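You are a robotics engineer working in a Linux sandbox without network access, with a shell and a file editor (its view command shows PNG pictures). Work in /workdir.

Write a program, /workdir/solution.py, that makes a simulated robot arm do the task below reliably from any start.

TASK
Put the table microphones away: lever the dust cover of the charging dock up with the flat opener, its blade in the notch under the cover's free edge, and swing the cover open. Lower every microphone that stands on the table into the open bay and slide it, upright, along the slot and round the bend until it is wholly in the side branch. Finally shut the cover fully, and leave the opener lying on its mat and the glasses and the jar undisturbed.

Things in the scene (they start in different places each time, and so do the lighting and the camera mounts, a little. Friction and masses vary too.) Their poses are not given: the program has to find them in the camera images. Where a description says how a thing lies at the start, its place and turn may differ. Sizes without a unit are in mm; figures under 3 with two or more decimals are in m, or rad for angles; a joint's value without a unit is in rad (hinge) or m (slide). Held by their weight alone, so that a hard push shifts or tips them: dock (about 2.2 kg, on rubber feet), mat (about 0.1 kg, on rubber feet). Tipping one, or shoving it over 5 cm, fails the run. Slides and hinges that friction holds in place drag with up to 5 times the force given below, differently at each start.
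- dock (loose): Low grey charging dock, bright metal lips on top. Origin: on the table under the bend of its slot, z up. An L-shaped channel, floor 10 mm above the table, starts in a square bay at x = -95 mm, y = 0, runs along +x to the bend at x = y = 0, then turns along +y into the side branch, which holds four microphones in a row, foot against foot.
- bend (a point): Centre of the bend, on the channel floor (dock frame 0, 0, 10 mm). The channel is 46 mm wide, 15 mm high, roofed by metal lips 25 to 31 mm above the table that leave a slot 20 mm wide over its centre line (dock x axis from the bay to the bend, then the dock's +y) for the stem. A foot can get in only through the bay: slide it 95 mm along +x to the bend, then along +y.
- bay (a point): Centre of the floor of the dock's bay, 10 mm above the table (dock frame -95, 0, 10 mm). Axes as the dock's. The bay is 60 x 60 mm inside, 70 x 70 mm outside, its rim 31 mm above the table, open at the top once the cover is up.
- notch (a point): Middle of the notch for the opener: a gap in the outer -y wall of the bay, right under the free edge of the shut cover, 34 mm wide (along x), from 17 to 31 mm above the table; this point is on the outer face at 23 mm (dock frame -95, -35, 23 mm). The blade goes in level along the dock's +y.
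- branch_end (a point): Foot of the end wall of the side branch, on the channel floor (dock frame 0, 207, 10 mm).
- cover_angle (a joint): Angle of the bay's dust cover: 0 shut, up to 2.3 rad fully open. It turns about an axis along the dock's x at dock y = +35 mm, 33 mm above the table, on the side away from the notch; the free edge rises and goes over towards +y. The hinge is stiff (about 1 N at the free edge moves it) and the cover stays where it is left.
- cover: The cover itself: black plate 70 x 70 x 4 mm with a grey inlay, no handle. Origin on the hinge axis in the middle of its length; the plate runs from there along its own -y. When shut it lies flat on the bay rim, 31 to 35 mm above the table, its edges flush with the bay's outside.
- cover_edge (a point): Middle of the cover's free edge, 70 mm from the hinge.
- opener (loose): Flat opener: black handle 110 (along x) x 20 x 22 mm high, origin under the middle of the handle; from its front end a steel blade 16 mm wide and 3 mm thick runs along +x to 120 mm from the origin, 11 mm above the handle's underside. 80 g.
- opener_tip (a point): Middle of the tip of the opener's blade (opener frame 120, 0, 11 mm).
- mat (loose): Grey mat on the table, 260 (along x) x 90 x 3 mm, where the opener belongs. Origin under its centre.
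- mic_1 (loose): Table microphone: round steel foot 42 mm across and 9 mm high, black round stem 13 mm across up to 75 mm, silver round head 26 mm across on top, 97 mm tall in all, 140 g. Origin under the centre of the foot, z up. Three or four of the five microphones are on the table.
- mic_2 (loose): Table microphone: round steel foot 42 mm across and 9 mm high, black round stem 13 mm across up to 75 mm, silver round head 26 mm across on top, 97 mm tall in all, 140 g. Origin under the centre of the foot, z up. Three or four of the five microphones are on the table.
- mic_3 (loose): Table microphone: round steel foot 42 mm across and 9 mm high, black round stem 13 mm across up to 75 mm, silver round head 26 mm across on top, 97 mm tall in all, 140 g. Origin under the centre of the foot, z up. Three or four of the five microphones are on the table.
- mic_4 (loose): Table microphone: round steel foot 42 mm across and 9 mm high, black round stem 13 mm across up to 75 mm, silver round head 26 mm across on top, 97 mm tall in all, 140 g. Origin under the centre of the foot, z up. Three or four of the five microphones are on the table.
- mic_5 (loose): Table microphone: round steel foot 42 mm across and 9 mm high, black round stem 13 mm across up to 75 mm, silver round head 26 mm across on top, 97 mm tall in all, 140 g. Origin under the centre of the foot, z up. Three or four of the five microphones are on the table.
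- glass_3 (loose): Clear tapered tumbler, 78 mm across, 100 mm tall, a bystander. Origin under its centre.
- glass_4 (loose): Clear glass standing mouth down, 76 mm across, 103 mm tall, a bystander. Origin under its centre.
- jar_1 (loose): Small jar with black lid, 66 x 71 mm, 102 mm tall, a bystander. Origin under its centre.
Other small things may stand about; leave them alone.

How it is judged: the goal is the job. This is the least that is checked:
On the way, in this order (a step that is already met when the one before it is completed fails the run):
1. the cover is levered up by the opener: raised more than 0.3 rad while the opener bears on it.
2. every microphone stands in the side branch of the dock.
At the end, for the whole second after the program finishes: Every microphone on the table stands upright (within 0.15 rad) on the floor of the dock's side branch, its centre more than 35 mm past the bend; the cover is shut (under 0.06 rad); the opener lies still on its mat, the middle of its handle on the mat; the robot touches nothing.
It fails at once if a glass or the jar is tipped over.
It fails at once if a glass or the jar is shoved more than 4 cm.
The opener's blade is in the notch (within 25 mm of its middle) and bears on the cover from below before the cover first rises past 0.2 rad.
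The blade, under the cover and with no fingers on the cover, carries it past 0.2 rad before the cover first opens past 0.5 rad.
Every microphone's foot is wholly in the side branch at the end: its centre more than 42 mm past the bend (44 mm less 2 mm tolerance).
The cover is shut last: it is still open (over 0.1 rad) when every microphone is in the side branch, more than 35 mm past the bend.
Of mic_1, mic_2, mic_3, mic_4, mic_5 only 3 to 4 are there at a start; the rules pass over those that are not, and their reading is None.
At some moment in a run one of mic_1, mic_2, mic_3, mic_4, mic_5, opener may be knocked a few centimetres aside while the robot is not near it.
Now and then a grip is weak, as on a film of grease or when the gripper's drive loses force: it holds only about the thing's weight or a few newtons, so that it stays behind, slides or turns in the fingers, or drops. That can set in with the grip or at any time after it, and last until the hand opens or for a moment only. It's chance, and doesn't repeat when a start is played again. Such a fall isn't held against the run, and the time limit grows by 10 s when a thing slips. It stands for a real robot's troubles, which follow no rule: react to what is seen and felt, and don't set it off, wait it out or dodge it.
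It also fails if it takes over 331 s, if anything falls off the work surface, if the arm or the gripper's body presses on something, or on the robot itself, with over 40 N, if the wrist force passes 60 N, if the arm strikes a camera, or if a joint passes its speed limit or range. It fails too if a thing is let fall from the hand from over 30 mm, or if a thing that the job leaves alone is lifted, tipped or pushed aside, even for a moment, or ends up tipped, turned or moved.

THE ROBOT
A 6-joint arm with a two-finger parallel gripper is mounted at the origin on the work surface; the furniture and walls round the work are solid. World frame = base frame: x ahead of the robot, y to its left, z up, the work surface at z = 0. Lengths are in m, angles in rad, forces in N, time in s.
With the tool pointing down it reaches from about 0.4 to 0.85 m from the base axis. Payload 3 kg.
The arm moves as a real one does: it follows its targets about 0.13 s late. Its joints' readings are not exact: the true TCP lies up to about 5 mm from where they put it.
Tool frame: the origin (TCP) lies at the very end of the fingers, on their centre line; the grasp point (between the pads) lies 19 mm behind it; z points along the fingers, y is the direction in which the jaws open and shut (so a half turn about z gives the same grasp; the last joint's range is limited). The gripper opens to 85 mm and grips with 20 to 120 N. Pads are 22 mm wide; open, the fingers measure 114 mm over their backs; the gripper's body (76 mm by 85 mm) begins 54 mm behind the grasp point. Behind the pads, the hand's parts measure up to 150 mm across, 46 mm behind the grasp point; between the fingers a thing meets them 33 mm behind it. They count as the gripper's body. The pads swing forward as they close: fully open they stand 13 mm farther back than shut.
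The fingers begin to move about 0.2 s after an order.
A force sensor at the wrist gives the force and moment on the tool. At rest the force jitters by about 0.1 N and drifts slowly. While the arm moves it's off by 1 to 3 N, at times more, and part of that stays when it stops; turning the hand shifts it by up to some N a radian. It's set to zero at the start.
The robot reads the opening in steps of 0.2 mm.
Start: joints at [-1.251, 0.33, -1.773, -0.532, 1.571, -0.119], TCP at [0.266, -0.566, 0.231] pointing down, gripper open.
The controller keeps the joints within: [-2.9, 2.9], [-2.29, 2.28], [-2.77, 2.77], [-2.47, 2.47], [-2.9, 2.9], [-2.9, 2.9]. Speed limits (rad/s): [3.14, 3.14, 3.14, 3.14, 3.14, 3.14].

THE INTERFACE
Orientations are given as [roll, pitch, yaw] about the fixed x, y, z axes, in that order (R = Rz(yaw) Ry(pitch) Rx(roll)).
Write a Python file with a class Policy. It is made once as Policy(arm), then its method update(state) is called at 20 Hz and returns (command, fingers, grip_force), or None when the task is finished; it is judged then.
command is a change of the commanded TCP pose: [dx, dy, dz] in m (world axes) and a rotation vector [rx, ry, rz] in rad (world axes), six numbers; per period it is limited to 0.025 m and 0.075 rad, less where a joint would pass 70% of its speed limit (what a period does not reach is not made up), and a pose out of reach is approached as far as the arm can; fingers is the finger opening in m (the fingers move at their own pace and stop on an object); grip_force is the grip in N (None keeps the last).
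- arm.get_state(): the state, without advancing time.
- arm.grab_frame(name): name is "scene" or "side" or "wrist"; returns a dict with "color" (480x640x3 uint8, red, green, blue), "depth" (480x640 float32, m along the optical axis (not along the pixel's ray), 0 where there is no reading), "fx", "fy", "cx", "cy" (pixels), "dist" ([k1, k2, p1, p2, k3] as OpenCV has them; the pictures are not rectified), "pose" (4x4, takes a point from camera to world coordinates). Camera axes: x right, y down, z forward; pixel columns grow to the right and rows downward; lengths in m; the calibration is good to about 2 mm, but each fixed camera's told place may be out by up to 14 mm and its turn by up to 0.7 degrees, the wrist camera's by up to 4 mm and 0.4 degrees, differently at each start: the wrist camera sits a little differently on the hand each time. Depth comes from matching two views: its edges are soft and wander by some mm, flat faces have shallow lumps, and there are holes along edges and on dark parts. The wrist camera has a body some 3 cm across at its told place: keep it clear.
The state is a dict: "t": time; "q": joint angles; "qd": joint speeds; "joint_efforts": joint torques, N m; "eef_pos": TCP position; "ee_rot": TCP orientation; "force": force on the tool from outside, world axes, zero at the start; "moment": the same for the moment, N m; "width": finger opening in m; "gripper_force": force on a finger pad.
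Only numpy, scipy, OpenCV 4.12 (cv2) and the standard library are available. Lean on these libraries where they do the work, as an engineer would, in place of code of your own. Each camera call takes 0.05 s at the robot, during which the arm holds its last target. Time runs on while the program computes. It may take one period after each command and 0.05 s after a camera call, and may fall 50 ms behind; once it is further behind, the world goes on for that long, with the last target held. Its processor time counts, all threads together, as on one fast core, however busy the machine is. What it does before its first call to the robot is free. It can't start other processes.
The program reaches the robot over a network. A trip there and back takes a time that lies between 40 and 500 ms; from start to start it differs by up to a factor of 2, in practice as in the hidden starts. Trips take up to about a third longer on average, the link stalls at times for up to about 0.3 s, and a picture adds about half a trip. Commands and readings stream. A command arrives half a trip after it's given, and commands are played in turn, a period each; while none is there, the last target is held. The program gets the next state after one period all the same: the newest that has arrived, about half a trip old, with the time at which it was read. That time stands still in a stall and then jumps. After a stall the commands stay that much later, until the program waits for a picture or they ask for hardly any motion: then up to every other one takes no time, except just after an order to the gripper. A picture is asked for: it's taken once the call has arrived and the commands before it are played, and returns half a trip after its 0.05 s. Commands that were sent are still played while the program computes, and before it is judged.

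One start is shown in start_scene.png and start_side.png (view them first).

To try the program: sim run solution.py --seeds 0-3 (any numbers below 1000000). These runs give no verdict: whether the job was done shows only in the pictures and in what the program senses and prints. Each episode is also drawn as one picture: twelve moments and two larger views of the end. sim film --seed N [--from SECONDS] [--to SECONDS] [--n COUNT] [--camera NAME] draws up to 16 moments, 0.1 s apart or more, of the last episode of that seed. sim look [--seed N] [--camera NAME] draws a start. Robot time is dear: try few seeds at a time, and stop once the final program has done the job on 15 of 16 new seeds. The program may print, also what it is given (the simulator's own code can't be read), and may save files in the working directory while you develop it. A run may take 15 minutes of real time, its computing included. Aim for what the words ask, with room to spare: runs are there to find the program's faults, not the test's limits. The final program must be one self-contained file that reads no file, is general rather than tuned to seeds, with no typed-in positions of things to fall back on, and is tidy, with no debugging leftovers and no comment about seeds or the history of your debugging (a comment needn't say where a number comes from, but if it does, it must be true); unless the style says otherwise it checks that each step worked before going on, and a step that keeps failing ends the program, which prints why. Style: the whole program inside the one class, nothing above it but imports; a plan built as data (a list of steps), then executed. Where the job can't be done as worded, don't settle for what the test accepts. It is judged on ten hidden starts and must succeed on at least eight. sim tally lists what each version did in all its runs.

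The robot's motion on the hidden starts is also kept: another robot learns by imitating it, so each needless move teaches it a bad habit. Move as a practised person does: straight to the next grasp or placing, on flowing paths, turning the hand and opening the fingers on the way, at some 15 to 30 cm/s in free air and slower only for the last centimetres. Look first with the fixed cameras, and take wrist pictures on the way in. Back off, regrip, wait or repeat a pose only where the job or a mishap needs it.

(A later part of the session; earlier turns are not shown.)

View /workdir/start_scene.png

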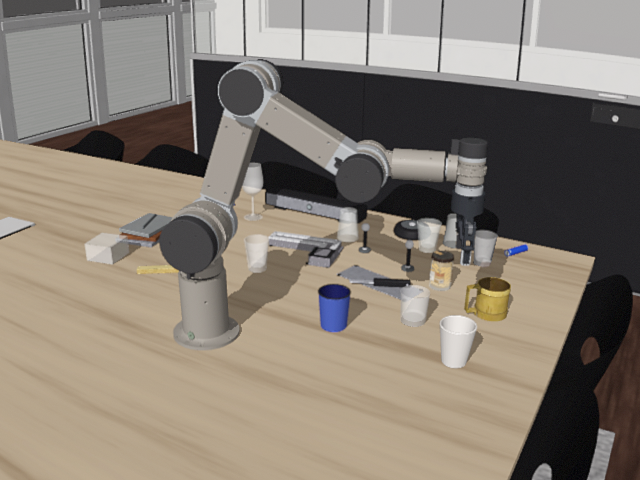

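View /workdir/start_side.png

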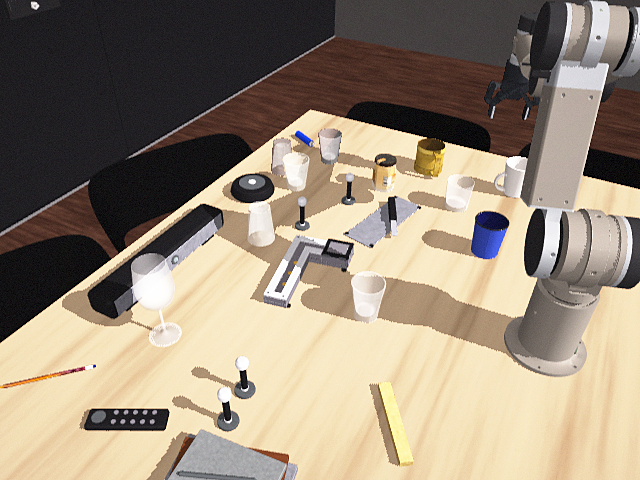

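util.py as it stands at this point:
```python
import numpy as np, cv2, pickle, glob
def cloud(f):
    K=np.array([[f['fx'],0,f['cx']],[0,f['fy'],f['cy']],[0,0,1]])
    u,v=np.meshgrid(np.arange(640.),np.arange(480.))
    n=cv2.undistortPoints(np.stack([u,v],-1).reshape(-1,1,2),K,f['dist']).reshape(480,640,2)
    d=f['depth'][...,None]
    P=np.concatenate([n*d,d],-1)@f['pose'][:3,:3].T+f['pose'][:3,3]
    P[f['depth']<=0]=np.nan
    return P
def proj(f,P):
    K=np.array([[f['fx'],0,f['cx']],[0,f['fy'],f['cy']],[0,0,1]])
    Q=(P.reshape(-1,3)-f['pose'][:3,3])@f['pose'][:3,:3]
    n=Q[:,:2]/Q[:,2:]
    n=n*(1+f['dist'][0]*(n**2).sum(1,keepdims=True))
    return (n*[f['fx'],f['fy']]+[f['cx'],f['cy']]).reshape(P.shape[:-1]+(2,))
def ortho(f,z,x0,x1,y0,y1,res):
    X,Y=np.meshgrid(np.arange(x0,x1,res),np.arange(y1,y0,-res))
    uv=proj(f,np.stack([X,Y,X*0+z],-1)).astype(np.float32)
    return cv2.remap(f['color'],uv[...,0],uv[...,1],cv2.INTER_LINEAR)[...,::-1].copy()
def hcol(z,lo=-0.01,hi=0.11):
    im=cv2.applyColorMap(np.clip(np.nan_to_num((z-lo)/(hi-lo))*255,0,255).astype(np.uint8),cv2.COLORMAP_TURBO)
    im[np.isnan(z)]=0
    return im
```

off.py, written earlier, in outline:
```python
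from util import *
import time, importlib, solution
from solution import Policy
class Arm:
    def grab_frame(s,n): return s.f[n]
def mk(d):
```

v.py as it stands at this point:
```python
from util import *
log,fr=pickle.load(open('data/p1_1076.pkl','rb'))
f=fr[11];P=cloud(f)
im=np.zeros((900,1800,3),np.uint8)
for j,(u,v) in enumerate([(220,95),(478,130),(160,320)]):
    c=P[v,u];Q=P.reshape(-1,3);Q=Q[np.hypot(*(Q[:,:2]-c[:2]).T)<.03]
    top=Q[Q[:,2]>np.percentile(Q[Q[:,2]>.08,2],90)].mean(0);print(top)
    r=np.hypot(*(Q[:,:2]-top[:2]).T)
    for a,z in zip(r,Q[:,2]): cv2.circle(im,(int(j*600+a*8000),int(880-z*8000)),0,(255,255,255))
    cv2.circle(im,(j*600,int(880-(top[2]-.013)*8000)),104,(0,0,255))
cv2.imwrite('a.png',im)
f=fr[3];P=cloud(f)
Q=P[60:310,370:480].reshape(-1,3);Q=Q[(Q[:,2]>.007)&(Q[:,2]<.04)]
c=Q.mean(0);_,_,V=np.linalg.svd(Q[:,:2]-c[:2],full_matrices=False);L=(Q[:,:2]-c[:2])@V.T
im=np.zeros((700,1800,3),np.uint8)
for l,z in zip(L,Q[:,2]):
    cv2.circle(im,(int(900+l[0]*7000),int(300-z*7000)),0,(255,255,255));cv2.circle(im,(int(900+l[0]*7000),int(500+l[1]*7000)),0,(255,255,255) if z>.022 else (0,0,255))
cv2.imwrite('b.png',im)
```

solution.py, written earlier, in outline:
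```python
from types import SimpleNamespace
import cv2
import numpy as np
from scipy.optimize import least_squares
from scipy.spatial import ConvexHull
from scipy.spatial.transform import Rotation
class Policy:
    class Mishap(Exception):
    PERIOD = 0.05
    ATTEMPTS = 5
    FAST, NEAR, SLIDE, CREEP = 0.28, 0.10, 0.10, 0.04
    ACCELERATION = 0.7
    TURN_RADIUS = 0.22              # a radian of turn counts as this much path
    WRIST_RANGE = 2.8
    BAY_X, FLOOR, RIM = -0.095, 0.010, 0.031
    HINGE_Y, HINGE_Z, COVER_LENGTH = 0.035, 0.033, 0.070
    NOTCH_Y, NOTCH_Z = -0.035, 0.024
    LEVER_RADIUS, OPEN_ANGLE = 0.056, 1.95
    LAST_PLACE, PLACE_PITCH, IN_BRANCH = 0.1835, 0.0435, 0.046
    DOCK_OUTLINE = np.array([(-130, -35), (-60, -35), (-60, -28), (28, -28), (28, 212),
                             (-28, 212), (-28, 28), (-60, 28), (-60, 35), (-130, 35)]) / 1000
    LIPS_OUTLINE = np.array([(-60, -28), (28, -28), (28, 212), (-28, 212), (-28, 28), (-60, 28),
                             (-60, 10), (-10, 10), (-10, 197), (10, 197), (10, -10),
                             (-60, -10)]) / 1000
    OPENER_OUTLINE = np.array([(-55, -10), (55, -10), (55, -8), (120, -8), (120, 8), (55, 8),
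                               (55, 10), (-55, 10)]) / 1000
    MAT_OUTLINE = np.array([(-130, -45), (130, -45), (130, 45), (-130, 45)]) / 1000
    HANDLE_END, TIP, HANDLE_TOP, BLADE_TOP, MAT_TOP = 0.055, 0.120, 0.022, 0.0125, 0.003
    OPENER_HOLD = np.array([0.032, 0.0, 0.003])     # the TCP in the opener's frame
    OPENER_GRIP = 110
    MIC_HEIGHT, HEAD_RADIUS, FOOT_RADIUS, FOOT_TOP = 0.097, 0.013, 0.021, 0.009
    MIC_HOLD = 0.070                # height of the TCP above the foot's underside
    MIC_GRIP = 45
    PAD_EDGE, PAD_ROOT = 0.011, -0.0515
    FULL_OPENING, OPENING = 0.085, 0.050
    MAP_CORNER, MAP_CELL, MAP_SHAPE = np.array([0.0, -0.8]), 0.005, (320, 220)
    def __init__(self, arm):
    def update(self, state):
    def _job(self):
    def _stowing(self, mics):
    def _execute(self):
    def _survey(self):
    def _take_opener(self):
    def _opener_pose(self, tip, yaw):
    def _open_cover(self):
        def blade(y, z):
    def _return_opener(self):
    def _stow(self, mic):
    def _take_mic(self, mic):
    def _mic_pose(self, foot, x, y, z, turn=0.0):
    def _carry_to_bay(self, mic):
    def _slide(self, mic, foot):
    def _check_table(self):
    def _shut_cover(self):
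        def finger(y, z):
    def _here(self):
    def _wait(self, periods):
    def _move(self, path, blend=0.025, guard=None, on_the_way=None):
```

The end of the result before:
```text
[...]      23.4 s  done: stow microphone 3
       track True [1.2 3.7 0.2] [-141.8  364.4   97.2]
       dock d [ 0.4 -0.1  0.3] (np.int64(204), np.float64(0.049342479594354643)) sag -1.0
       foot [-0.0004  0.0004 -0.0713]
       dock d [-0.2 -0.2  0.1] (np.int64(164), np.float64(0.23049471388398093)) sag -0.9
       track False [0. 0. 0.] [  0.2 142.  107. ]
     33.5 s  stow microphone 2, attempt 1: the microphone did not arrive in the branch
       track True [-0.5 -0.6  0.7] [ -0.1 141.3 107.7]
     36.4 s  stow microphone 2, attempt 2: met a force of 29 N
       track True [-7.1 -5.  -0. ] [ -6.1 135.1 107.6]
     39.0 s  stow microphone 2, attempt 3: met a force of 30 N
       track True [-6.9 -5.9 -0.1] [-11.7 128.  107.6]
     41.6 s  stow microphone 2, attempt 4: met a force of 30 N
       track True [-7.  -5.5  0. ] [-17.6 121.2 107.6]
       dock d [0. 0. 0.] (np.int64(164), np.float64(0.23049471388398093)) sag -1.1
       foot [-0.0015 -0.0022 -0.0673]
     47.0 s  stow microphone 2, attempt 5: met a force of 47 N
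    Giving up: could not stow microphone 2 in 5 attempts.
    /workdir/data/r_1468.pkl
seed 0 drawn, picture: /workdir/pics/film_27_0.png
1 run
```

```bash
cd /workdir; cat > show.py <<'E'
import sys
from util import *
log,fr=pickle.load(open('data/r_%s.pkl'%sys.argv[1],'rb'))
idx=[int(a) for a in sys.argv[2:]] or range(len(fr))
ims=[]
for i in idx:
    im=fr[i]['color'][...,::-1].copy();cv2.putText(im,'%d t=%.1f'%(i,fr[i]['t']),(5,30),0,1,(0,0,255),2);ims.append(im)
n=3 if len(ims)<=9 else 5
ims+=[ims[0]*0]*(-len(ims)%n)
im=np.vstack([np.hstack(ims[i:i+n]) for i in range(0,len(ims),n)])
cv2.imwrite('a.png',cv2.resize(im,None,fx=3/n,fy=3/n,interpolation=cv2.INTER_AREA))
E
cat > tr.py <<'E'
import sys
from util import *
from solution import Policy as P
np.set_printoptions(precision=1,suppress=True,linewidth=200)
log,fr=pickle.load(open('data/r_%s.pkl'%sys.argv[1],'rb'))
t0,t1=float(sys.argv[2]),float(sys.argv[3]);k=int(sys.argv[4]) if len(sys.argv)>4 else 2
for st,pose,fi,sag,dock in log[::k]:
    if t0<=st['t']<=t1:
        d=np.r_[0,0,dock[2]]
        print('%.2f'%st['t'],P._local(dock,st['eef_pos']-[0,0,sag])*1000,'cmd',P._local(dock,pose[:3]-[0,0,sag])*1000,'F',P._local(d,st['force']),'M',(P._local(d,st['moment'])*100),'w %.1f g %.1f'%(st['width']*1000,st['gripper_force']),fi)
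E
python3 show.py 1468 2 3 4 5 6 7 8 9 10; python3 tr.py 1468 3.5 24 3
```

View /workdir/a.png

```text
3.62 [ -53.8 -308.9  132.6] cmd [ -52.8 -307.3  128.9] F [-2.5 -7.  -0.4] M [-23.9   7.    7. ] w 60.0 g 0.0 0.045000000000000005
3.77 [ -52.8 -308.3  131.7] cmd [ -56.1 -304.2  117.6] F [-2.5 -7.1 -0.1] M [-23.7   9.3   7. ] w 60.0 g 0.0 0.045000000000000005
3.92 [ -50.5 -308.2  130.1] cmd [ -62.3 -298.4   96.6] F [-1.8 -7.4  0.9] M [-27.1   2.6   6.8] w 52.9 g 0.0 0.045000000000000005
4.07 [ -53.8 -304.8  117.6] cmd [ -69.8 -291.3   71. ] F [-1.8 -7.7  1.5] M [-25.2   7.2   6.6] w 45.1 g 0.0 0.045000000000000005
4.22 [ -60.  -298.8   95.5] cmd [ -75.2 -286.2   52.7] F [-1.1 -8.3  0.9] M [-25.7   5.1   6.6] w 45.1 g 0.0 0.045000000000000005
4.37 [ -66.8 -292.2   72. ] cmd [ -77.8 -283.8   38.6] F [-1.9 -7.4 -0.8] M [-25.3   5.5   7.1] w 45.1 g 0.0 0.045000000000000005
4.52 [ -71.6 -287.7   55. ] cmd [ -78.5 -283.1   23.9] F [-0.9 -7.6 -0.5] M [-26.2   4.7   7.5] w 45.1 g 0.0 0.045000000000000005
4.67 [ -74.  -285.4   40.3] cmd [ -78.5 -283.1    9.8] F [-0.6 -8.5 -0.4] M [-25.7   4.    6.9] w 45.1 g 0.0 0.045000000000000005
4.82 [ -75.1 -284.6   25.3] cmd [ -78.5 -283.1    6.4] F [-0.5 -7.9 -0.2] M [-26.3   2.6   7. ] w 45.1 g 0.0 0.0
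4.97 [ -77.1 -283.7   11.8] cmd [ -78.5 -283.1    6.4] F [-0.5 -7.7 -0.2] M [-26.7   3.1   6.4] w 45.1 g 0.0 0.0
5.12 [ -77.8 -283.3    7.7] cmd [ -78.5 -283.1    6.4] F [-0.9 -7.8 -0.1] M [-26.6   2.4   6.9] w 45.1 g 0.0 0.0
5.27 [ -77.8 -283.3    7.4] cmd [ -78.5 -283.1    6.4] F [-0.5 -7.9  0.1] M [-26.8   2.6   6.4] w 25.4 g 0.0 0.0
5.42 [ -77.5 -283.4    7.7] cmd [ -78.5 -283.1    6.4] F [-2.1 -6.5  7.5] M [-4.4 33.5  6.1] w 17.4 g 107.4 0.0
5.57 [ -77.4 -283.4    7.7] cmd [ -78.5 -283.1   14.1] F [-2.2 -6.7  7.7] M [-5.2 33.4  6.2] w 17.4 g 107.4 0.0
5.72 [ -77.5 -283.5    7.7] cmd [ -78.7 -281.3   28.1] F [-2.  -6.6  7.7] M [-5.8 32.4  6.6] w 17.4 g 107.4 0.0
5.87 [ -77.8 -283.3   15.1] cmd [ -79.6 -273.1   35.7] F [-0.5 -8.2 -1.1] M [-23.6   4.    6.9] w 17.4 g 107.3 0.0
6.02 [ -78.1 -280.3   28.4] cmd [ -81.4 -256.8   42.6] F [-0.7 -7.8 -0.3] M [-27.1   3.4   6.5] w 17.4 g 107.3 0.0
6.17 [ -79.3 -270.4   36.9] cmd [ -84.5 -228.8   54.6] F [-1.1 -8.4 -0.1] M [-27.1   3.1   7.2] w 17.4 g 107.3 0.0
6.32 [ -81.2 -253.2   44.6] cmd [ -88.  -196.7   68.3] F [-1.6 -9.2 -0.5] M [-28.8   4.3   7. ] w 17.4 g 107.3 0.0
6.47 [ -84.1 -225.3   56.7] cmd [ -91.4 -165.4   81.7] F [-2.  -8.4 -0.8] M [-25.    5.5   6.8] w 17.4 g 107.3 0.0
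6.62 [ -87.5 -193.7   70.2] cmd [ -93.8 -143.6   91. ] F [-2.  -7.2 -0.8] M [-23.6   6.4   7.3] w 17.4 g 107.3 0.0
6.77 [ -90.7 -164.    83. ] cmd [ -94.9 -134.    95.1] F [-2.  -7.4 -0.9] M [-20.7   8.    7. ] w 17.4 g 107.3 0.0
7.12 [ -88.1 -141.2   95.6] cmd [ -89.  -140.6   91.9] F [-2.4 -7.1 -0.6] M [-20.9   8.3   6.6] w 17.4 g 107.3 0.0
7.28 [ -88.5 -140.7   95.6] cmd [ -91.1 -141.1   74.3] F [-2.  -7.1 -1. ] M [-23.    6.3   6.6] w 17.4 g 107.3 0.0
7.42 [ -89.3 -140.6   91.1] cmd [ -94.2 -141.9   47.7] F [-2.5 -7.   0.2] M [-23.5   5.9   7.4] w 17.4 g 107.3 0.0
7.58 [ -91.3 -140.4   71.6] cmd [ -95.  -142.1   31.5] F [-1.9 -6.8 -1.5] M [-22.8   7.9   6.6] w 17.4 g 107.3 0.0
7.72 [ -94.  -140.2   49.2] cmd [ -95.  -141.6   19.5] F [-3.  -6.8 -1.5] M [-22.3   8.9   7. ] w 17.4 g 107.3 0.0
7.88 [ -95.  -140.1   32.7] cmd [ -95.  -136.4   16.3] F [-2.2 -6.4 -0.7] M [-22.3   7.6   6.4] w 17.4 g 107.3 0.0
8.03 [ -96.4 -139.9   21. ] cmd [ -95.  -130.4   16.3] F [-2.3 -7.1 -1.5] M [-22.1   8.8   7.2] w 17.4 g 107.3 0.0
8.18 [ -97.4 -137.6   16.6] cmd [ -95.  -124.5   16.3] F [-2.5 -7.  -0.8] M [-24.    7.7   7. ] w 17.4 g 107.3 0.0
8.32 [ -96.7 -131.1   16.1] cmd [ -95.  -118.6   16.3] F [-2.1 -7.9 -0.5] M [-23.3   7.4   7. ] w 17.4 g 107.3 0.0
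8.48 [ -95.6 -124.3   16.6] cmd [ -95.  -114.1   18.4] F [-2.3 -7.3 -0.5] M [-23.    7.4   7.2] w 17.4 g 107.3 0.0
8.62 [ -95.  -118.4   17. ] cmd [ -95.  -114.    24.2] F [-2.  -7.6 -1.1] M [-22.4   7.7   7.5] w 17.4 g 107.3 0.0
8.78 [ -95.2 -114.8   17.8] cmd [ -95.  -113.6   30.1] F [-1.5 -6.9 -1.3] M [-21.4   8.7   7.1] w 17.4 g 107.3 0.0
8.93 [ -94.6 -114.2   24. ] cmd [ -95.  -112.6   35.9] F [-2.9 -7.6 -2.3] M [-42.7  14.6  10. ] w 17.4 g 107.3 0.0
9.08 [ -93.6 -113.7   31.6] cmd [ -95.  -110.2   43.9] F [-3.1 -7.7 -2.3] M [-43.1  15.8  10.2] w 17.4 g 107.3 0.0
9.22 [ -93.2 -112.7   37.9] cmd [ -95.  -103.1   56.8] F [-2.8 -7.8 -3.1] M [-45.7  16.1  10. ] w 17.4 g 107.3 0.0
9.38 [ -93.3 -109.2   48. ] cmd [-95.  -92.9  67.4] F [-1.9 -8.4 -2.3] M [-57.    3.9   4.5] w 17.4 g 107.3 0.0
9.53 [ -94.8 -102.1   58.5] cmd [-95.  -80.3  75. ] F [-1.9 -8.4 -2.3] M [-60.    1.5   3.8] w 17.4 g 107.4 0.0
9.68 [-97.3 -93.5  65.9] cmd [-95.  -66.2  79.1] F [-1.6 -9.4 -1.3] M [-63.7   1.5   5.2] w 17.4 g 107.4 0.0
9.82 [-96.5 -82.5  73.2] cmd [-95.  -51.5  79.3] F [-2.2 -8.8 -1.6] M [-62.   14.3  10.5] w 17.4 g 107.3 0.0
9.97 [-95.5 -68.7  78.4] cmd [-95.  -40.1  76.8] F [-3.4 -8.8 -0.9] M [-59.6  12.6  10.3] w 17.4 g 107.4 0.0
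10.12 [-94.7 -54.1  80.6] cmd [-95.  -39.2  76.5] F [-2.4 -8.3 -1.8] M [-57.   11.6   8.5] w 17.4 g 107.4 0.0
10.47 [-94.7 -39.2  77.8] cmd [-93.9 -42.3  75.9] F [-2.  -8.2  0.1] M [-43.1   6.2   6.9] w 17.4 g 107.5 0.0
10.62 [-95.  -39.2  76.7] cmd [-90.6 -59.6  72.9] F [-2.1 -8.6  0.3] M [-44.3   5.    6.2] w 17.4 g 107.5 0.0
10.77 [-94.3 -41.1  75.8] cmd [-84.2 -91.9  67.3] F [-2.9 -6.2 -0.2] M [-13.2   9.3   7.5] w 17.4 g 107.4 0.0
10.92 [-89.3 -61.   73. ] cmd [ -76.4 -132.1   60.4] F [-1.4 -6.8 -0.7] M [-18.1   7.7   7.3] w 17.4 g 107.4 0.0
11.07 [-83.9 -94.4  66.4] cmd [ -68.5 -172.3   53.5] F [-1.8 -6.6 -1.4] M [-21.    9.6   7.2] w 17.4 g 107.4 0.0
11.22 [ -75.9 -133.5   59.6] cmd [ -60.7 -212.5   46.5] F [-3.4 -6.4 -2.1] M [-22.7   8.    7.3] w 17.4 g 107.4 0.0
11.37 [ -67.9 -173.6   52.8] cmd [ -53.  -251.5   39.8] F [-2.5 -7.5 -0.9] M [-23.4   7.6   6.9] w 17.4 g 107.4 0.0
11.53 [ -58.9 -216.    46. ] cmd [ -47.8 -278.2   35.2] F [-2.5 -7.6 -1.8] M [-23.8   8.2   6.9] w 17.4 g 107.4 0.0
11.67 [ -50.4 -251.4   41.8] cmd [ -45.3 -291.2   30.7] F [-1.9 -8.8  0.1] M [-30.1   5.6   6.8] w 17.4 g 107.4 0.0
11.82 [ -46.1 -277.9   36.4] cmd [ -44.5 -295.3   19.7] F [-2.8 -8.1 -0.3] M [-27.1   8.3   6.6] w 17.4 g 107.4 0.0
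11.97 [ -45.1 -289.9   29.3] cmd [ -44.5 -295.3    8.4] F [-1.9 -7.7 -0.5] M [-27.    5.8   7.3] w 17.4 g 107.4 0.0
12.12 [ -45.1 -293.9   17.4] cmd [ -44.5 -295.3    7.3] F [-1.9 -7.3 -0.6] M [-23.9   7.    7.5] w 17.4 g 107.4 0.05
12.27 [ -44.8 -294.7    8.9] cmd [ -44.5 -295.3    7.3] F [-2.5 -7.2 -1.2] M [-22.7   8.5   7.2] w 17.4 g 107.4 0.05
12.42 [ -44.3 -294.9    7.8] cmd [ -44.5 -295.3   10.7] F [-2.5 -7.  -0.1] M [-24.7   7.6   6.6] w 22.2 g 0.0 0.05
12.57 [ -44.3 -295.1    7.8] cmd [ -45.  -294.3   23.1] F [-2.4 -6.6  0. ] M [-23.7   8.    6.7] w 44.5 g 0.0 0.05
12.72 [ -43.4 -295.7   11.9] cmd [ -48.8 -286.8   29.6] F [-2.6 -7.3 -0.8] M [-24.1   7.3   7. ] w 50.0 g 0.0 0.05
12.87 [ -42.7 -295.9   24.9] cmd [ -57.1 -270.8   34.1] F [-2.1 -7.4  0.5] M [-26.1   5.6   7. ] w 50.0 g 0.0 0.05
13.02 [ -49.1 -288.9   30.7] cmd [ -72.1 -241.6   42.2] F [-1.4 -8.3 -0. ] M [-29.2   5.4   7. ] w 50.0 g 0.0 0.05
13.17 [ -60.5 -268.9   34. ] cmd [ -90.4 -205.9   52.2] F [-2.2 -7.6  0.3] M [-28.2   6.1   7.5] w 50.0 g 0.0 0.05
13.32 [ -75.3 -238.9   42.5] cmd [-108.8 -170.2   62.1] F [-1.7 -7.8 -0.2] M [-26.4   7.1   7.3] w 50.0 g 0.0 0.05
13.47 [ -92.9 -203.8   52.3] cmd [-127.1 -134.5   72. ] F [-3.  -6.9  0.6] M [-25.4   7.5   7. ] w 50.0 g 0.0 0.05
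13.62 [-111.  -168.1   62.3] cmd [-145.5  -98.7   82. ] F [-2.9 -6.7 -1. ] M [-25.4   7.9   7.7] w 50.0 g 0.0 0.05
13.77 [-128.6 -132.4   72.9] cmd [-163.8  -63.    91.9] F [-2.8 -7.4  1.2] M [-24.3   7.6   7.3] w 50.0 g 0.0 0.05
13.92 [-145.2  -96.7   84.6] cmd [-182.2  -27.3  101.8] F [-2.9 -8.1 -0.2] M [-25.2   7.8   6.9] w 50.0 g 0.0 0.05
14.07 [-163.5  -61.    94.4] cmd [-200.7    8.8  109.5] F [-2.2 -6.2  0.8] M [-25.2   8.3   6.9] w 50.0 g 0.0 0.05
14.22 [-181.8  -25.1  104. ] cmd [-219.5   45.3  114.7] F [-1.7 -7.3 -0.1] M [-25.7   8.1   7.1] w 50.0 g 0.0 0.05
14.37 [-200.2   11.3  111.3] cmd [-238.2   81.8  119.9] F [-2.6 -7.2  0.1] M [-25.2   7.6   6.9] w 50.0 g 0.0 0.05
14.52 [-219.8   47.7  116.1] cmd [-257.   118.3  125. ] F [-2.  -6.3  0.7] M [-24.6   6.6   7.2] w 50.0 g 0.0 0.05
14.67 [-241.9   82.4  118.5] cmd [-275.7  154.7  130.2] F [-2.5 -7.5  0.1] M [-25.1   8.    6.8] w 50.0 g 0.0 0.05
14.82 [-260.3  118.7  123.6] cmd [-290.7  183.9  134.3] F [-2.9 -6.8  0.7] M [-25.1   7.2   6.6] w 50.0 g 0.0 0.05
14.97 [-278.2  154.1  129.1] cmd [-298.8  199.6  136.6] F [-3.  -6.8  0.5] M [-22.3   9.3   7.2] w 50.0 g 0.0 0.05
15.12 [-291.7  181.8  135.9] cmd [-300.3  203.2  136.3] F [-2.6 -6.3  0.3] M [-20.7  10.1   7.4] w 50.0 g 0.0 0.05
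15.48 [-300.2  201.6  138.2] cmd [-299.3  209.   125.4] F [-2.6 -7.1  0.4] M [-25.3   8.3   7.1] w 50.0 g 0.0 0.05
15.62 [-301.3  202.3  133.6] cmd [-298.1  216.1  107.4] F [-1.8 -7.2 -0.1] M [-28.1  10.    7.2] w 50.0 g 0.0 0.05
15.78 [-299.8  209.1  121.9] cmd [-298.   217.    92.7] F [-2.1 -6.7  0.1] M [-23.3   7.6   6.6] w 50.0 g 0.0 0.05
15.93 [-298.8  214.5  105.6] cmd [-298.   217.    77.9] F [-2.  -6.7 -0.9] M [-23.6   8.1   6.9] w 50.0 g 0.0 0.05
16.07 [-296.3  217.8   92.6] cmd [-298.   217.    70.3] F [-2.  -7.2  0.4] M [-24.6   7.9   7.6] w 50.0 g 0.0 0.05
16.23 [-295.2  218.9   79.6] cmd [-298.   217.    70.3] F [-1.9 -7.1 -0.7] M [-24.4   7.5   7.4] w 50.0 g 0.0 0.0
16.38 [-296.2  217.9   72.5] cmd [-298.   217.    70.3] F [-2.6 -7.4 -0. ] M [-25.1   8.4   6.7] w 50.0 g 0.0 0.0
16.52 [-296.9  217.3   71.4] cmd [-298.   217.    70.3] F [-2.4 -6.8  0.1] M [-24.6   7.8   6.8] w 38.0 g 0.0 0.0
16.68 [-297.1  217.2   71.4] cmd [-298.   217.    70.3] F [-2.8 -7.2  1.9] M [-28.2  15.5   6.4] w 23.7 g 44.1 0.0
16.82 [-297.3  217.    71.3] cmd [-298.   217.    78.1] F [-3.4 -6.8  9.7] M [-18.8  19.7   6.8] w 23.7 g 44.8 0.0
16.98 [-297.3  217.    71.3] cmd [-295.8  214.6   90.9] F [-2.8 -6.7  6.6] M [-17.8   8.1   6.9] w 23.7 g 44.5 0.0
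17.12 [-298.8  215.7   77. ] cmd [-288.1  206.4   99.5] F [-2.5 -6.9 -0.7] M [-25.8   8.6   7. ] w 23.7 g 44.2 0.0
17.28 [-299.4  213.2   88. ] cmd [-271.8  189.   113.3] F [-3.  -6.3 -1.1] M [-18.4  12.2   7.1] w 23.7 g 44.2 0.0
17.43 [-290.4  204.7   98.4] cmd [-246.6  162.   129.5] F [-3.  -6.5 -2.1] M [-20.1   8.7   6.9] w 23.7 g 44.2 0.0
17.57 [-272.5  186.9  112.7] cmd [-220.2  133.8  145.6] F [-3.4 -5.8 -2.2] M [-20.3  11.    7.4] w 23.7 g 44.2 0.0
17.73 [-247.9  161.2  128.4] cmd [-193.8  105.6  161.7] F [-3.4 -7.1 -1.4] M [-23.3   8.    6.9] w 23.7 g 44.2 0.0
17.88 [-221.6  133.5  144.4] cmd [-169.3   79.4  176.6] F [-1.9 -6.3 -1.7] M [-23.5   7.3   7.2] w 23.7 g 44.2 0.0
18.02 [-195.2  105.7  160.4] cmd [-148.3   57.   183.8] F [-3.  -7.3 -1.6] M [-25.    6.6   7.2] w 23.7 g 44.2 0.0
18.18 [-171.2   80.3  174.2] cmd [-127.3   34.5  184.5] F [-2.3 -7.7 -1.6] M [-25.5   6.7   7.2] w 23.7 g 44.2 0.0
18.32 [-149.3   57.5  183.7] cmd [-114.7   21.1  184.2] F [-2.  -6.7  0.8] M [-24.9   8.4   7.5] w 23.7 g 44.2 0.0
18.48 [-128.1   35.4  187. ] cmd [-107.7   13.5  178.9] F [-2.  -8.  -1.7] M [-27.9   5.6   6.6] w 23.7 g 44.2 0.0
18.63 [-115.3   21.3  184.9] cmd [-104.1    9.7  167. ] F [-2.1 -6.9 -1.1] M [-25.5   4.    6.9] w 23.7 g 44.2 0.0
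18.77 [-109.9   13.6  177.1] cmd [-98.4   3.6 142.5] F [-2.4 -7.4 -0.9] M [-26.3   9.    7.3] w 23.7 g 44.2 0.0
18.93 [-101.     9.5  167.7] cmd [-95.1   0.1 123.8] F [-1.1 -6.6  0.3] M [-21.8   1.2   7.1] w 23.7 g 44.2 0.0
19.07 [-94.8   4.  145.8] cmd [-95.  -0. 116.] F [-2.8 -7.7 -2.2] M [-25.7   8.2   7.3] w 23.7 g 44.2 0.0
19.23 [-91.8   0.9 126.9] cmd [-94.8   0.2 114.7] F [-2.8 -6.9 -1.4] M [-25.4   6.6   7. ] w 23.7 g 44.2 0.0
19.58 [-93.8   0.  117.2] cmd [-94.7   0.3 103.3] F [-2.1 -6.9 -1.2] M [-24.   8.   7.] w 23.7 g 44.2 0.0
19.73 [-94.1   0.  113.5] cmd [-94.6   0.4  89.5] F [-2.5 -7.1 -0.3] M [-23.9   8.1   7.2] w 23.7 g 44.2 0.0
19.88 [-94.3  -0.  101.3] cmd [-88.6   0.5  83.5] F [-2.8 -7.4 -1.5] M [-24.4   8.9   6.5] w 23.7 g 44.2 0.0
20.03 [-93.9   0.   88.8] cmd [-79.7   0.5  83.4] F [-2.  -7.2 -1.2] M [-23.6   4.5   7. ] w 23.7 g 44.2 0.0
20.18 [-90.   -0.2  82.2] cmd [-70.8   0.5  83.4] F [-2.4 -7.3 -1.5] M [-25.2   9.4   6.9] w 23.7 g 44.2 0.0
20.33 [-78.4   0.2  84.5] cmd [-61.9   0.5  83.4] F [-2.1 -7.1 -1.2] M [-24.    7.7   7. ] w 23.7 g 44.2 0.0
20.48 [-69.6   0.1  84.1] cmd [-52.8   0.5  83.4] F [-2.6 -7.2 -1.1] M [-24.4   7.6   6.9] w 23.7 g 44.2 0.0
20.63 [-60.7   0.3  84.1] cmd [-38.3   0.5  83.4] F [-2.1 -7.4 -1.5] M [-24.9   8.2   7.2] w 23.7 g 44.2 0.0
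20.78 [-50.4   0.4  84. ] cmd [-23.5   0.5  83.4] F [-3.1 -7.6 -1.1] M [-22.9  10.7   7. ] w 23.7 g 44.2 0.0
20.93 [-36.3   0.5  84. ] cmd [-8.8  0.5 83.4] F [-2.5 -7.5 -1.6] M [-24.8   8.5   6.9] w 23.7 g 44.2 0.0
21.08 [-21.6   0.4  84. ] cmd [-0.4  4.4 83.4] F [-1.9 -7.5 -1.2] M [-23.9   8.2   6.7] w 23.7 g 44.2 0.0
21.23 [-8.1  0.8 84. ] cmd [ 0.3 15.7 83.4] F [-1.2 -7.2 -1.2] M [-26.7   5.1   6.8] w 23.7 g 44.2 0.0
21.38 [ 0.1  2.2 83.9] cmd [ 0.3 30.5 83.4] F [-2.  -8.2 -1.4] M [-34.8   3.3   6.8] w 23.7 g 44.2 0.0
21.53 [ 1.4 14.  83.9] cmd [ 0.3 45.3 83.4] F [-3. -7. -1.] M [-26.7   6.9   8.1] w 23.7 g 44.2 0.0
21.68 [ 1.  30.4 83.9] cmd [ 0.3 60.1 83.4] F [-2.3 -6.4 -1.4] M [-23.3   7.1   7. ] w 23.7 g 44.2 0.0
21.84 [ 0.7 47.2 83.9] cmd [ 0.3 75.  83.4] F [-1.6 -6.7 -0.7] M [-24.4   8.    6.9] w 23.7 g 44.2 0.0
21.98 [ 0.5 61.6 83.9] cmd [ 0.3 89.8 83.4] F [-2.7 -7.2 -1.1] M [-24.3   8.2   7. ] w 23.7 g 44.2 0.0
22.13 [ 0.5 76.6 83.9] cmd [  0.3 104.6  83.4] F [-2.2 -7.2 -1.1] M [-24.5   7.8   6.9] w 23.7 g 44.2 0.0
22.29 [ 0.5 92.2 83.9] cmd [  0.3 119.4  83.4] F [-2.4 -7.  -1.3] M [-24.4   8.2   6.4] w 23.7 g 44.2 0.0
22.43 [  0.5 106.2  84. ] cmd [  0.3 134.2  83.4] F [-2.3 -6.5 -1. ] M [-24.2   7.8   7.6] w 23.7 g 44.2 0.0
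22.58 [  0.5 121.1  83.9] cmd [  0.3 149.1  83.4] F [-2.6 -7.1 -1.1] M [-25.1   8.3   7.6] w 23.7 g 44.2 0.0
22.74 [  0.5 136.7  83.9] cmd [  0.3 163.9  83.3] F [-2.5 -7.2 -0.5] M [-24.4   6.9   7.5] w 23.7 g 44.2 0.0
22.88 [  0.5 150.7  83.9] cmd [  0.3 174.8  82.6] F [-2.1 -6.6 -1.2] M [-24.1   7.8   7.1] w 23.7 g 44.2 0.0
23.03 [  0.4 165.1  83.7] cmd [  0.3 182.9  81.5] F [-2.8 -6.7 -1. ] M [-21.8   7.9   7.6] w 23.7 g 44.2 0.0
23.18 [  0.4 175.6  82.9] cmd [  0.3 184.   81.4] F [-2.9 -6.9 -1.5] M [-23.    8.1   7.2] w 23.7 g 44.2 0.05
23.33 [  0.3 182.5  82. ] cmd [  0.3 184.   81.4] F [-2.3 -6.5 -1.2] M [-21.9   7.4   6.5] w 23.7 g 44.2 0.05
23.69 [  0.8 183.9  82. ] cmd [  0.7 183.9  84.6] F [-2.3 -7.2  0. ] M [-24.3   7.9   7. ] w 50.0 g 0.0 0.05
23.84 [  0.8 183.9  82. ] cmd [  0.7 183.9 101.4] F [-1.9 -6.9  0.9] M [-23.5   5.6   7. ] w 50.0 g 0.0 0.05
23.99 [ -1.1 183.1  82.6] cmd [ -2.1 187.1 115.8] F [-2.5 -7.2 -1.3] M [-24.9   7.6   6.6] w 50.0 g 0.0 0.05
```

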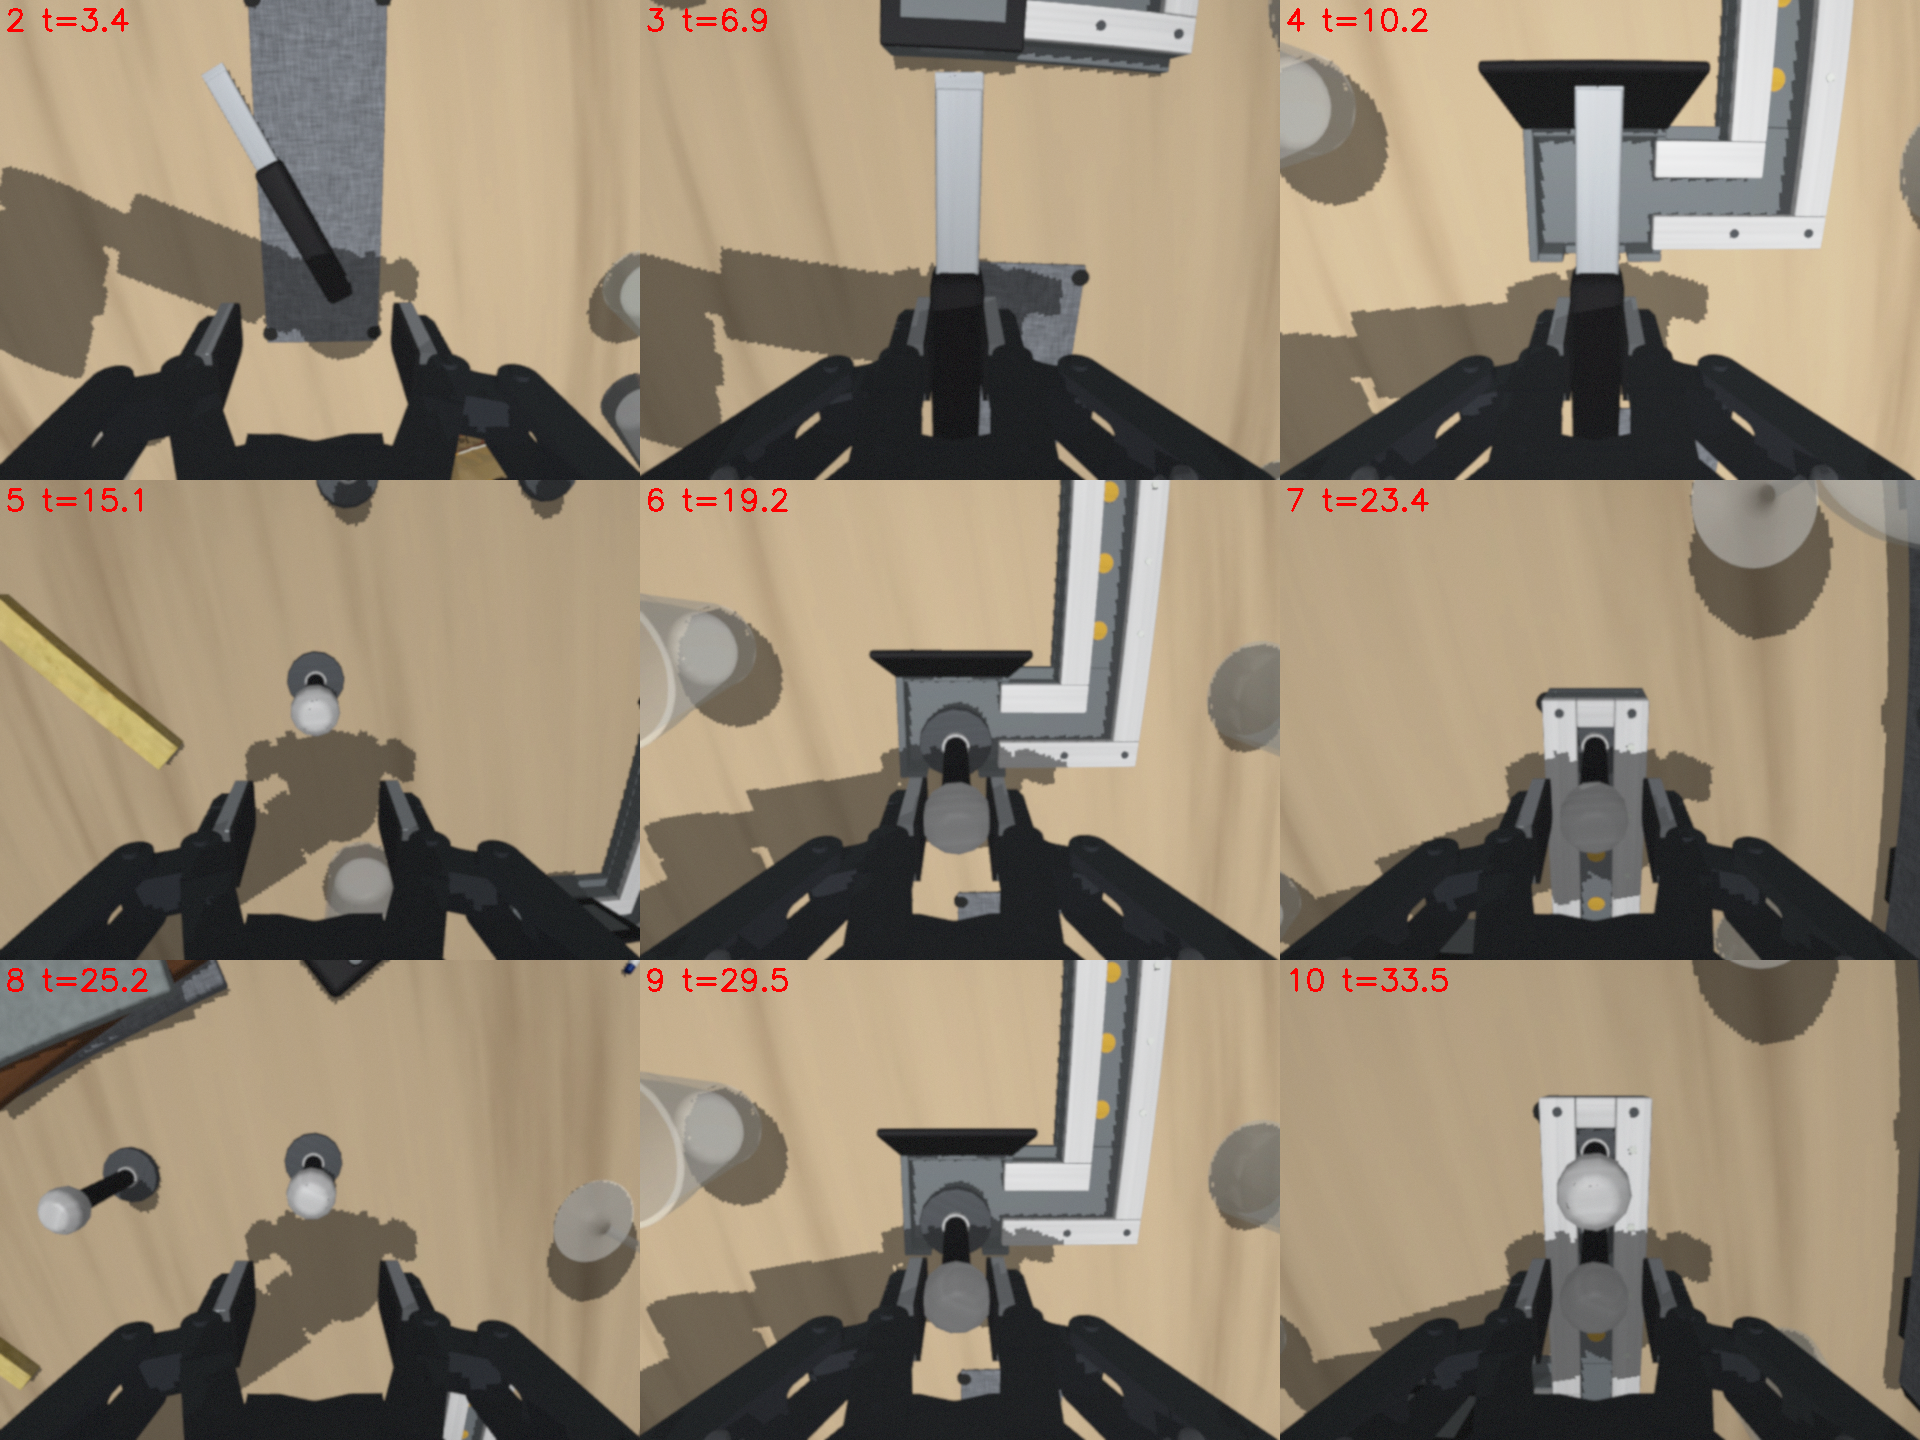

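```bash
cd /workdir; cat > rep.py <<'E'
from off import *
def load(n):
    log,fr=pickle.load(open('data/r_%s.pkl'%n,'rb'))
    p=mk({'state':log[0][0],'wrist':fr[0],'side':fr[1]});fin(p._survey())
    def view(i):
        f=fr[i];p.arm.f[f['name']]=f
        for k,v in f['ctx'].items(): setattr(p,k,v)
        return p._look(f['name'])
    return p,view,log,fr
E
cat > v.py <<'E'
from rep import *
p,view,log,fr=load(1468)
ims=[]
for i in (7,10):
    v=view(i)
    for g in p._clusters(p._between(v,.086,.135,v.smooth),.003):
        if len(g)>50:
            h=np.percentile(g[:,2],85);cap=g[abs(g[:,2]-h)<.004,:2];print(i,len(g),h,cv2.minAreaRect(cap))
    z=v.points[...,2].copy();z[~v.smooth]=np.nan;ims.append(hcol(z,0,.135))
cv2.imwrite('a.png',np.hstack(ims))
E
python3 v.py;  python3 tr.py 1468 35.5 37 1
```

View /workdir/a.png

```text
7 109 0.12127568 ((0.6527653932571411, 0.2256477177143097), (0.018525423482060432, 0.0007337075658142567), 78.15324401855469)
7 3170 0.107493795 ((0.6702097058296204, 0.22098404169082642), (0.019043603911995888, 0.02126765437424183), 58.04451370239258)
7 98 0.12144021 ((0.6897304058074951, 0.22000616788864136), (0.015255802311003208, 0.0006485374178737402), 78.93025207519531)
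7 1052 0.13293076 ((0.7534212470054626, 0.3043917119503021), (0.0032295691780745983, 0.024192605167627335), 45.22391128540039)
10 96 0.08839613 ((0.5768177509307861, 0.10679935663938522), (0.0036614732816815376, 0.014294875785708427), 84.15988159179688)
10 3271 0.107593045 ((0.6584097146987915, 0.18113762140274048), (0.01874968409538269, 0.02947935089468956), 75.18256378173828)
10 3642 0.10763183 ((0.6699151396751404, 0.2198122888803482), (0.02053362876176834, 0.021891385316848755), 58.74380874633789)
10 104 0.12127811 ((0.6818089485168457, 0.17923223972320557), (0.015280756168067455, 0.0005437906365841627), 78.87353515625)
35.53 [  1.4 140.5  97. ] cmd [ -0.1 141.3  80.7] F [-2.2 -7.5  0.4] M [-25.1   7.8   7.6] w 50.0 g 0.0 0.0
35.58 [  1.1 140.8  92.1] cmd [ -0.1 141.3  80.7] F [-1.5 -7.4 -0.2] M [-24.4   7.9   7.1] w 50.0 g 0.0 0.0
35.63 [  0.7 140.9  87.8] cmd [ -0.1 141.3  80.7] F [-2.1 -6.9 -0.6] M [-24.4   8.    6.7] w 50.0 g 0.0 0.0
35.68 [  0.5 141.   84.8] cmd [ -0.1 141.3  80.7] F [-2.1 -7.2 -0.6] M [-24.2   7.2   7.3] w 50.0 g 0.0 0.0
35.73 [  0.3 141.1  82.9] cmd [ -0.1 141.3  80.7] F [-2.3 -7.  -0. ] M [-23.9   8.9   7.8] w 50.0 g 0.0 0.0
35.79 [  0.2 141.2  82. ] cmd [ -0.1 141.3  80.7] F [-2.3 -6.7  0. ] M [-24.7   8.1   7. ] w 50.0 g 0.0 0.0
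35.83 [  0.2 141.2  81.7] cmd [ -0.1 141.3  80.7] F [-2.4 -6.8  0. ] M [-24.3   9.2   7.4] w 50.0 g 0.0 0.0
35.88 [  0.2 141.3  81.6] cmd [ -0.1 141.3  80.7] F [-2.5 -7.3  0.1] M [-24.8   8.4   7.1] w 44.1 g 0.0 0.0
35.93 [  0.2 141.3  81.5] cmd [ -0.1 141.3  80.7] F [-2.6 -7.1  0. ] M [-24.4   8.1   7.8] w 36.7 g 0.0 0.0
35.99 [  0.1 141.3  81.4] cmd [ -0.1 141.3  80.7] F [-2.5 -7.1  0.2] M [-24.5   8.    7.2] w 28.1 g 0.0 0.0
36.04 [  0.2 141.4  81.5] cmd [ -0.1 141.3  80.7] F [-3.8 -7.5  6.8] M [-32.6  30.1   7.4] w 23.7 g 44.3 0.0
36.09 [  0.3 141.3  81.6] cmd [ -0.1 141.3  80.7] F [-3.3 -7.3  3.7] M [-30.   27.1   6.8] w 23.7 g 44.0 0.0
36.13 [  0.3 141.4  81.6] cmd [ -0.8 140.2  80.7] F [-3.3 -7.6  3.9] M [-31.2  27.    7. ] w 23.7 g 44.0 0.0
36.18 [  0.3 141.3  81.6] cmd [ -2.1 138.4  80.7] F [-3.6 -7.3  3.9] M [-24.9  30.8   6.8] w 23.7 g 44.0 0.0
36.23 [  0.3 141.2  81.6] cmd [ -4.4 134.9  80.8] F [-3.3 -6.5  3.8] M [-14.1  25.8   7.4] w 23.7 g 44.0 0.0
36.28 [  0.3 141.3  81.5] cmd [ -7.2 130.8  80.8] F [-3.3 -6.6  4. ] M [-14.4  25.6   7. ] w 23.7 g 44.0 0.0
36.34 [  0.1 141.2  81.4] cmd [ -9.9 126.7  80.9] F [-1.  -5.4 12.6] M [  7.2 -19.3   6.5] w 23.7 g 44.8 0.0
36.38 [ -0.  141.2  81.4] cmd [-12.7 122.6  80.9] F [ 0.9 -4.9 20.1] M [ 16.3 -57.3   7.5] w 23.7 g 45.5 0.0
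36.44 [ -0.7 140.8  81.4] cmd [-12.7 122.6  82.1] F [ 5.8 -4.2 31.6] M [  30.6 -158.8    8.1] w 23.7 g 46.4 0.05
36.48 [ -2.6 140.2  81.3] cmd [-12.7 122.6  84.4] F [ 5.7 -4.1 33.2] M [  31.2 -148.8    6.8] w 23.7 g 46.7 0.05
36.53 [ -4.9 138.4  81.8] cmd [-12.7 122.6  88.8] F [13.1 -2.3 31.1] M [  65.3 -334.3    0.9] w 23.7 g 46.7 0.05
36.58 [ -7.1 135.   82.1] cmd [-12.7 122.6  94.9] F [12.8 -2.  31.9] M [  73.4 -370.    -5. ] w 23.7 g 47.5 0.05
36.63 [ -9.1 131.8  82.3] cmd [-12.5 122.7 102.7] F [12.5 -4.  29.3] M [  46.3 -365.2   -6.9] w 23.7 g 47.7 0.05
36.69 [-10.9 129.5  82.7] cmd [-11.7 123.1 111.2] F [13.1 -4.2 16.5] M [  29.6 -383.9   -9. ] w 23.7 g 47.1 0.05
36.74 [-12.2 128.4  83.5] cmd [-10.1 124.  119.6] F [ 6.4 -5.2 -4.5] M [  14.3 -217.6   -2.5] w 23.7 g 44.9 0.05
36.78 [-13.8 127.8  84.3] cmd [ -7.7 125.3 127.6] F [-2.5 -6.9 -1.4] M [-21.4   3.7   7.6] w 28.5 g 0.2 0.05
36.83 [-15.1 127.4  88. ] cmd [ -5.  126.7 134.8] F [-2.2 -6.9 -0.7] M [-21.8   3.8   7.1] w 35.7 g 0.1 0.05
36.89 [-16.4 126.3  94.2] cmd [ -2.9 127.8 140.4] F [-2.  -7.1  0. ] M [-24.    1.9   6.9] w 44.5 g 0.1 0.05
36.93 [-17.1 125.9  99.1] cmd [ -1.4 128.7 144.4] F [-3.  -6.4 -1.1] M [-26.   12.1   6.8] w 49.5 g 0.0 0.05
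36.98 [-16.2 126.2 106.4] cmd [ -0.5 129.1 146.6] F [-2.  -6.8  0.2] M [-25.5   9.8   7. ] w 50.0 g 0.0 0.05
```

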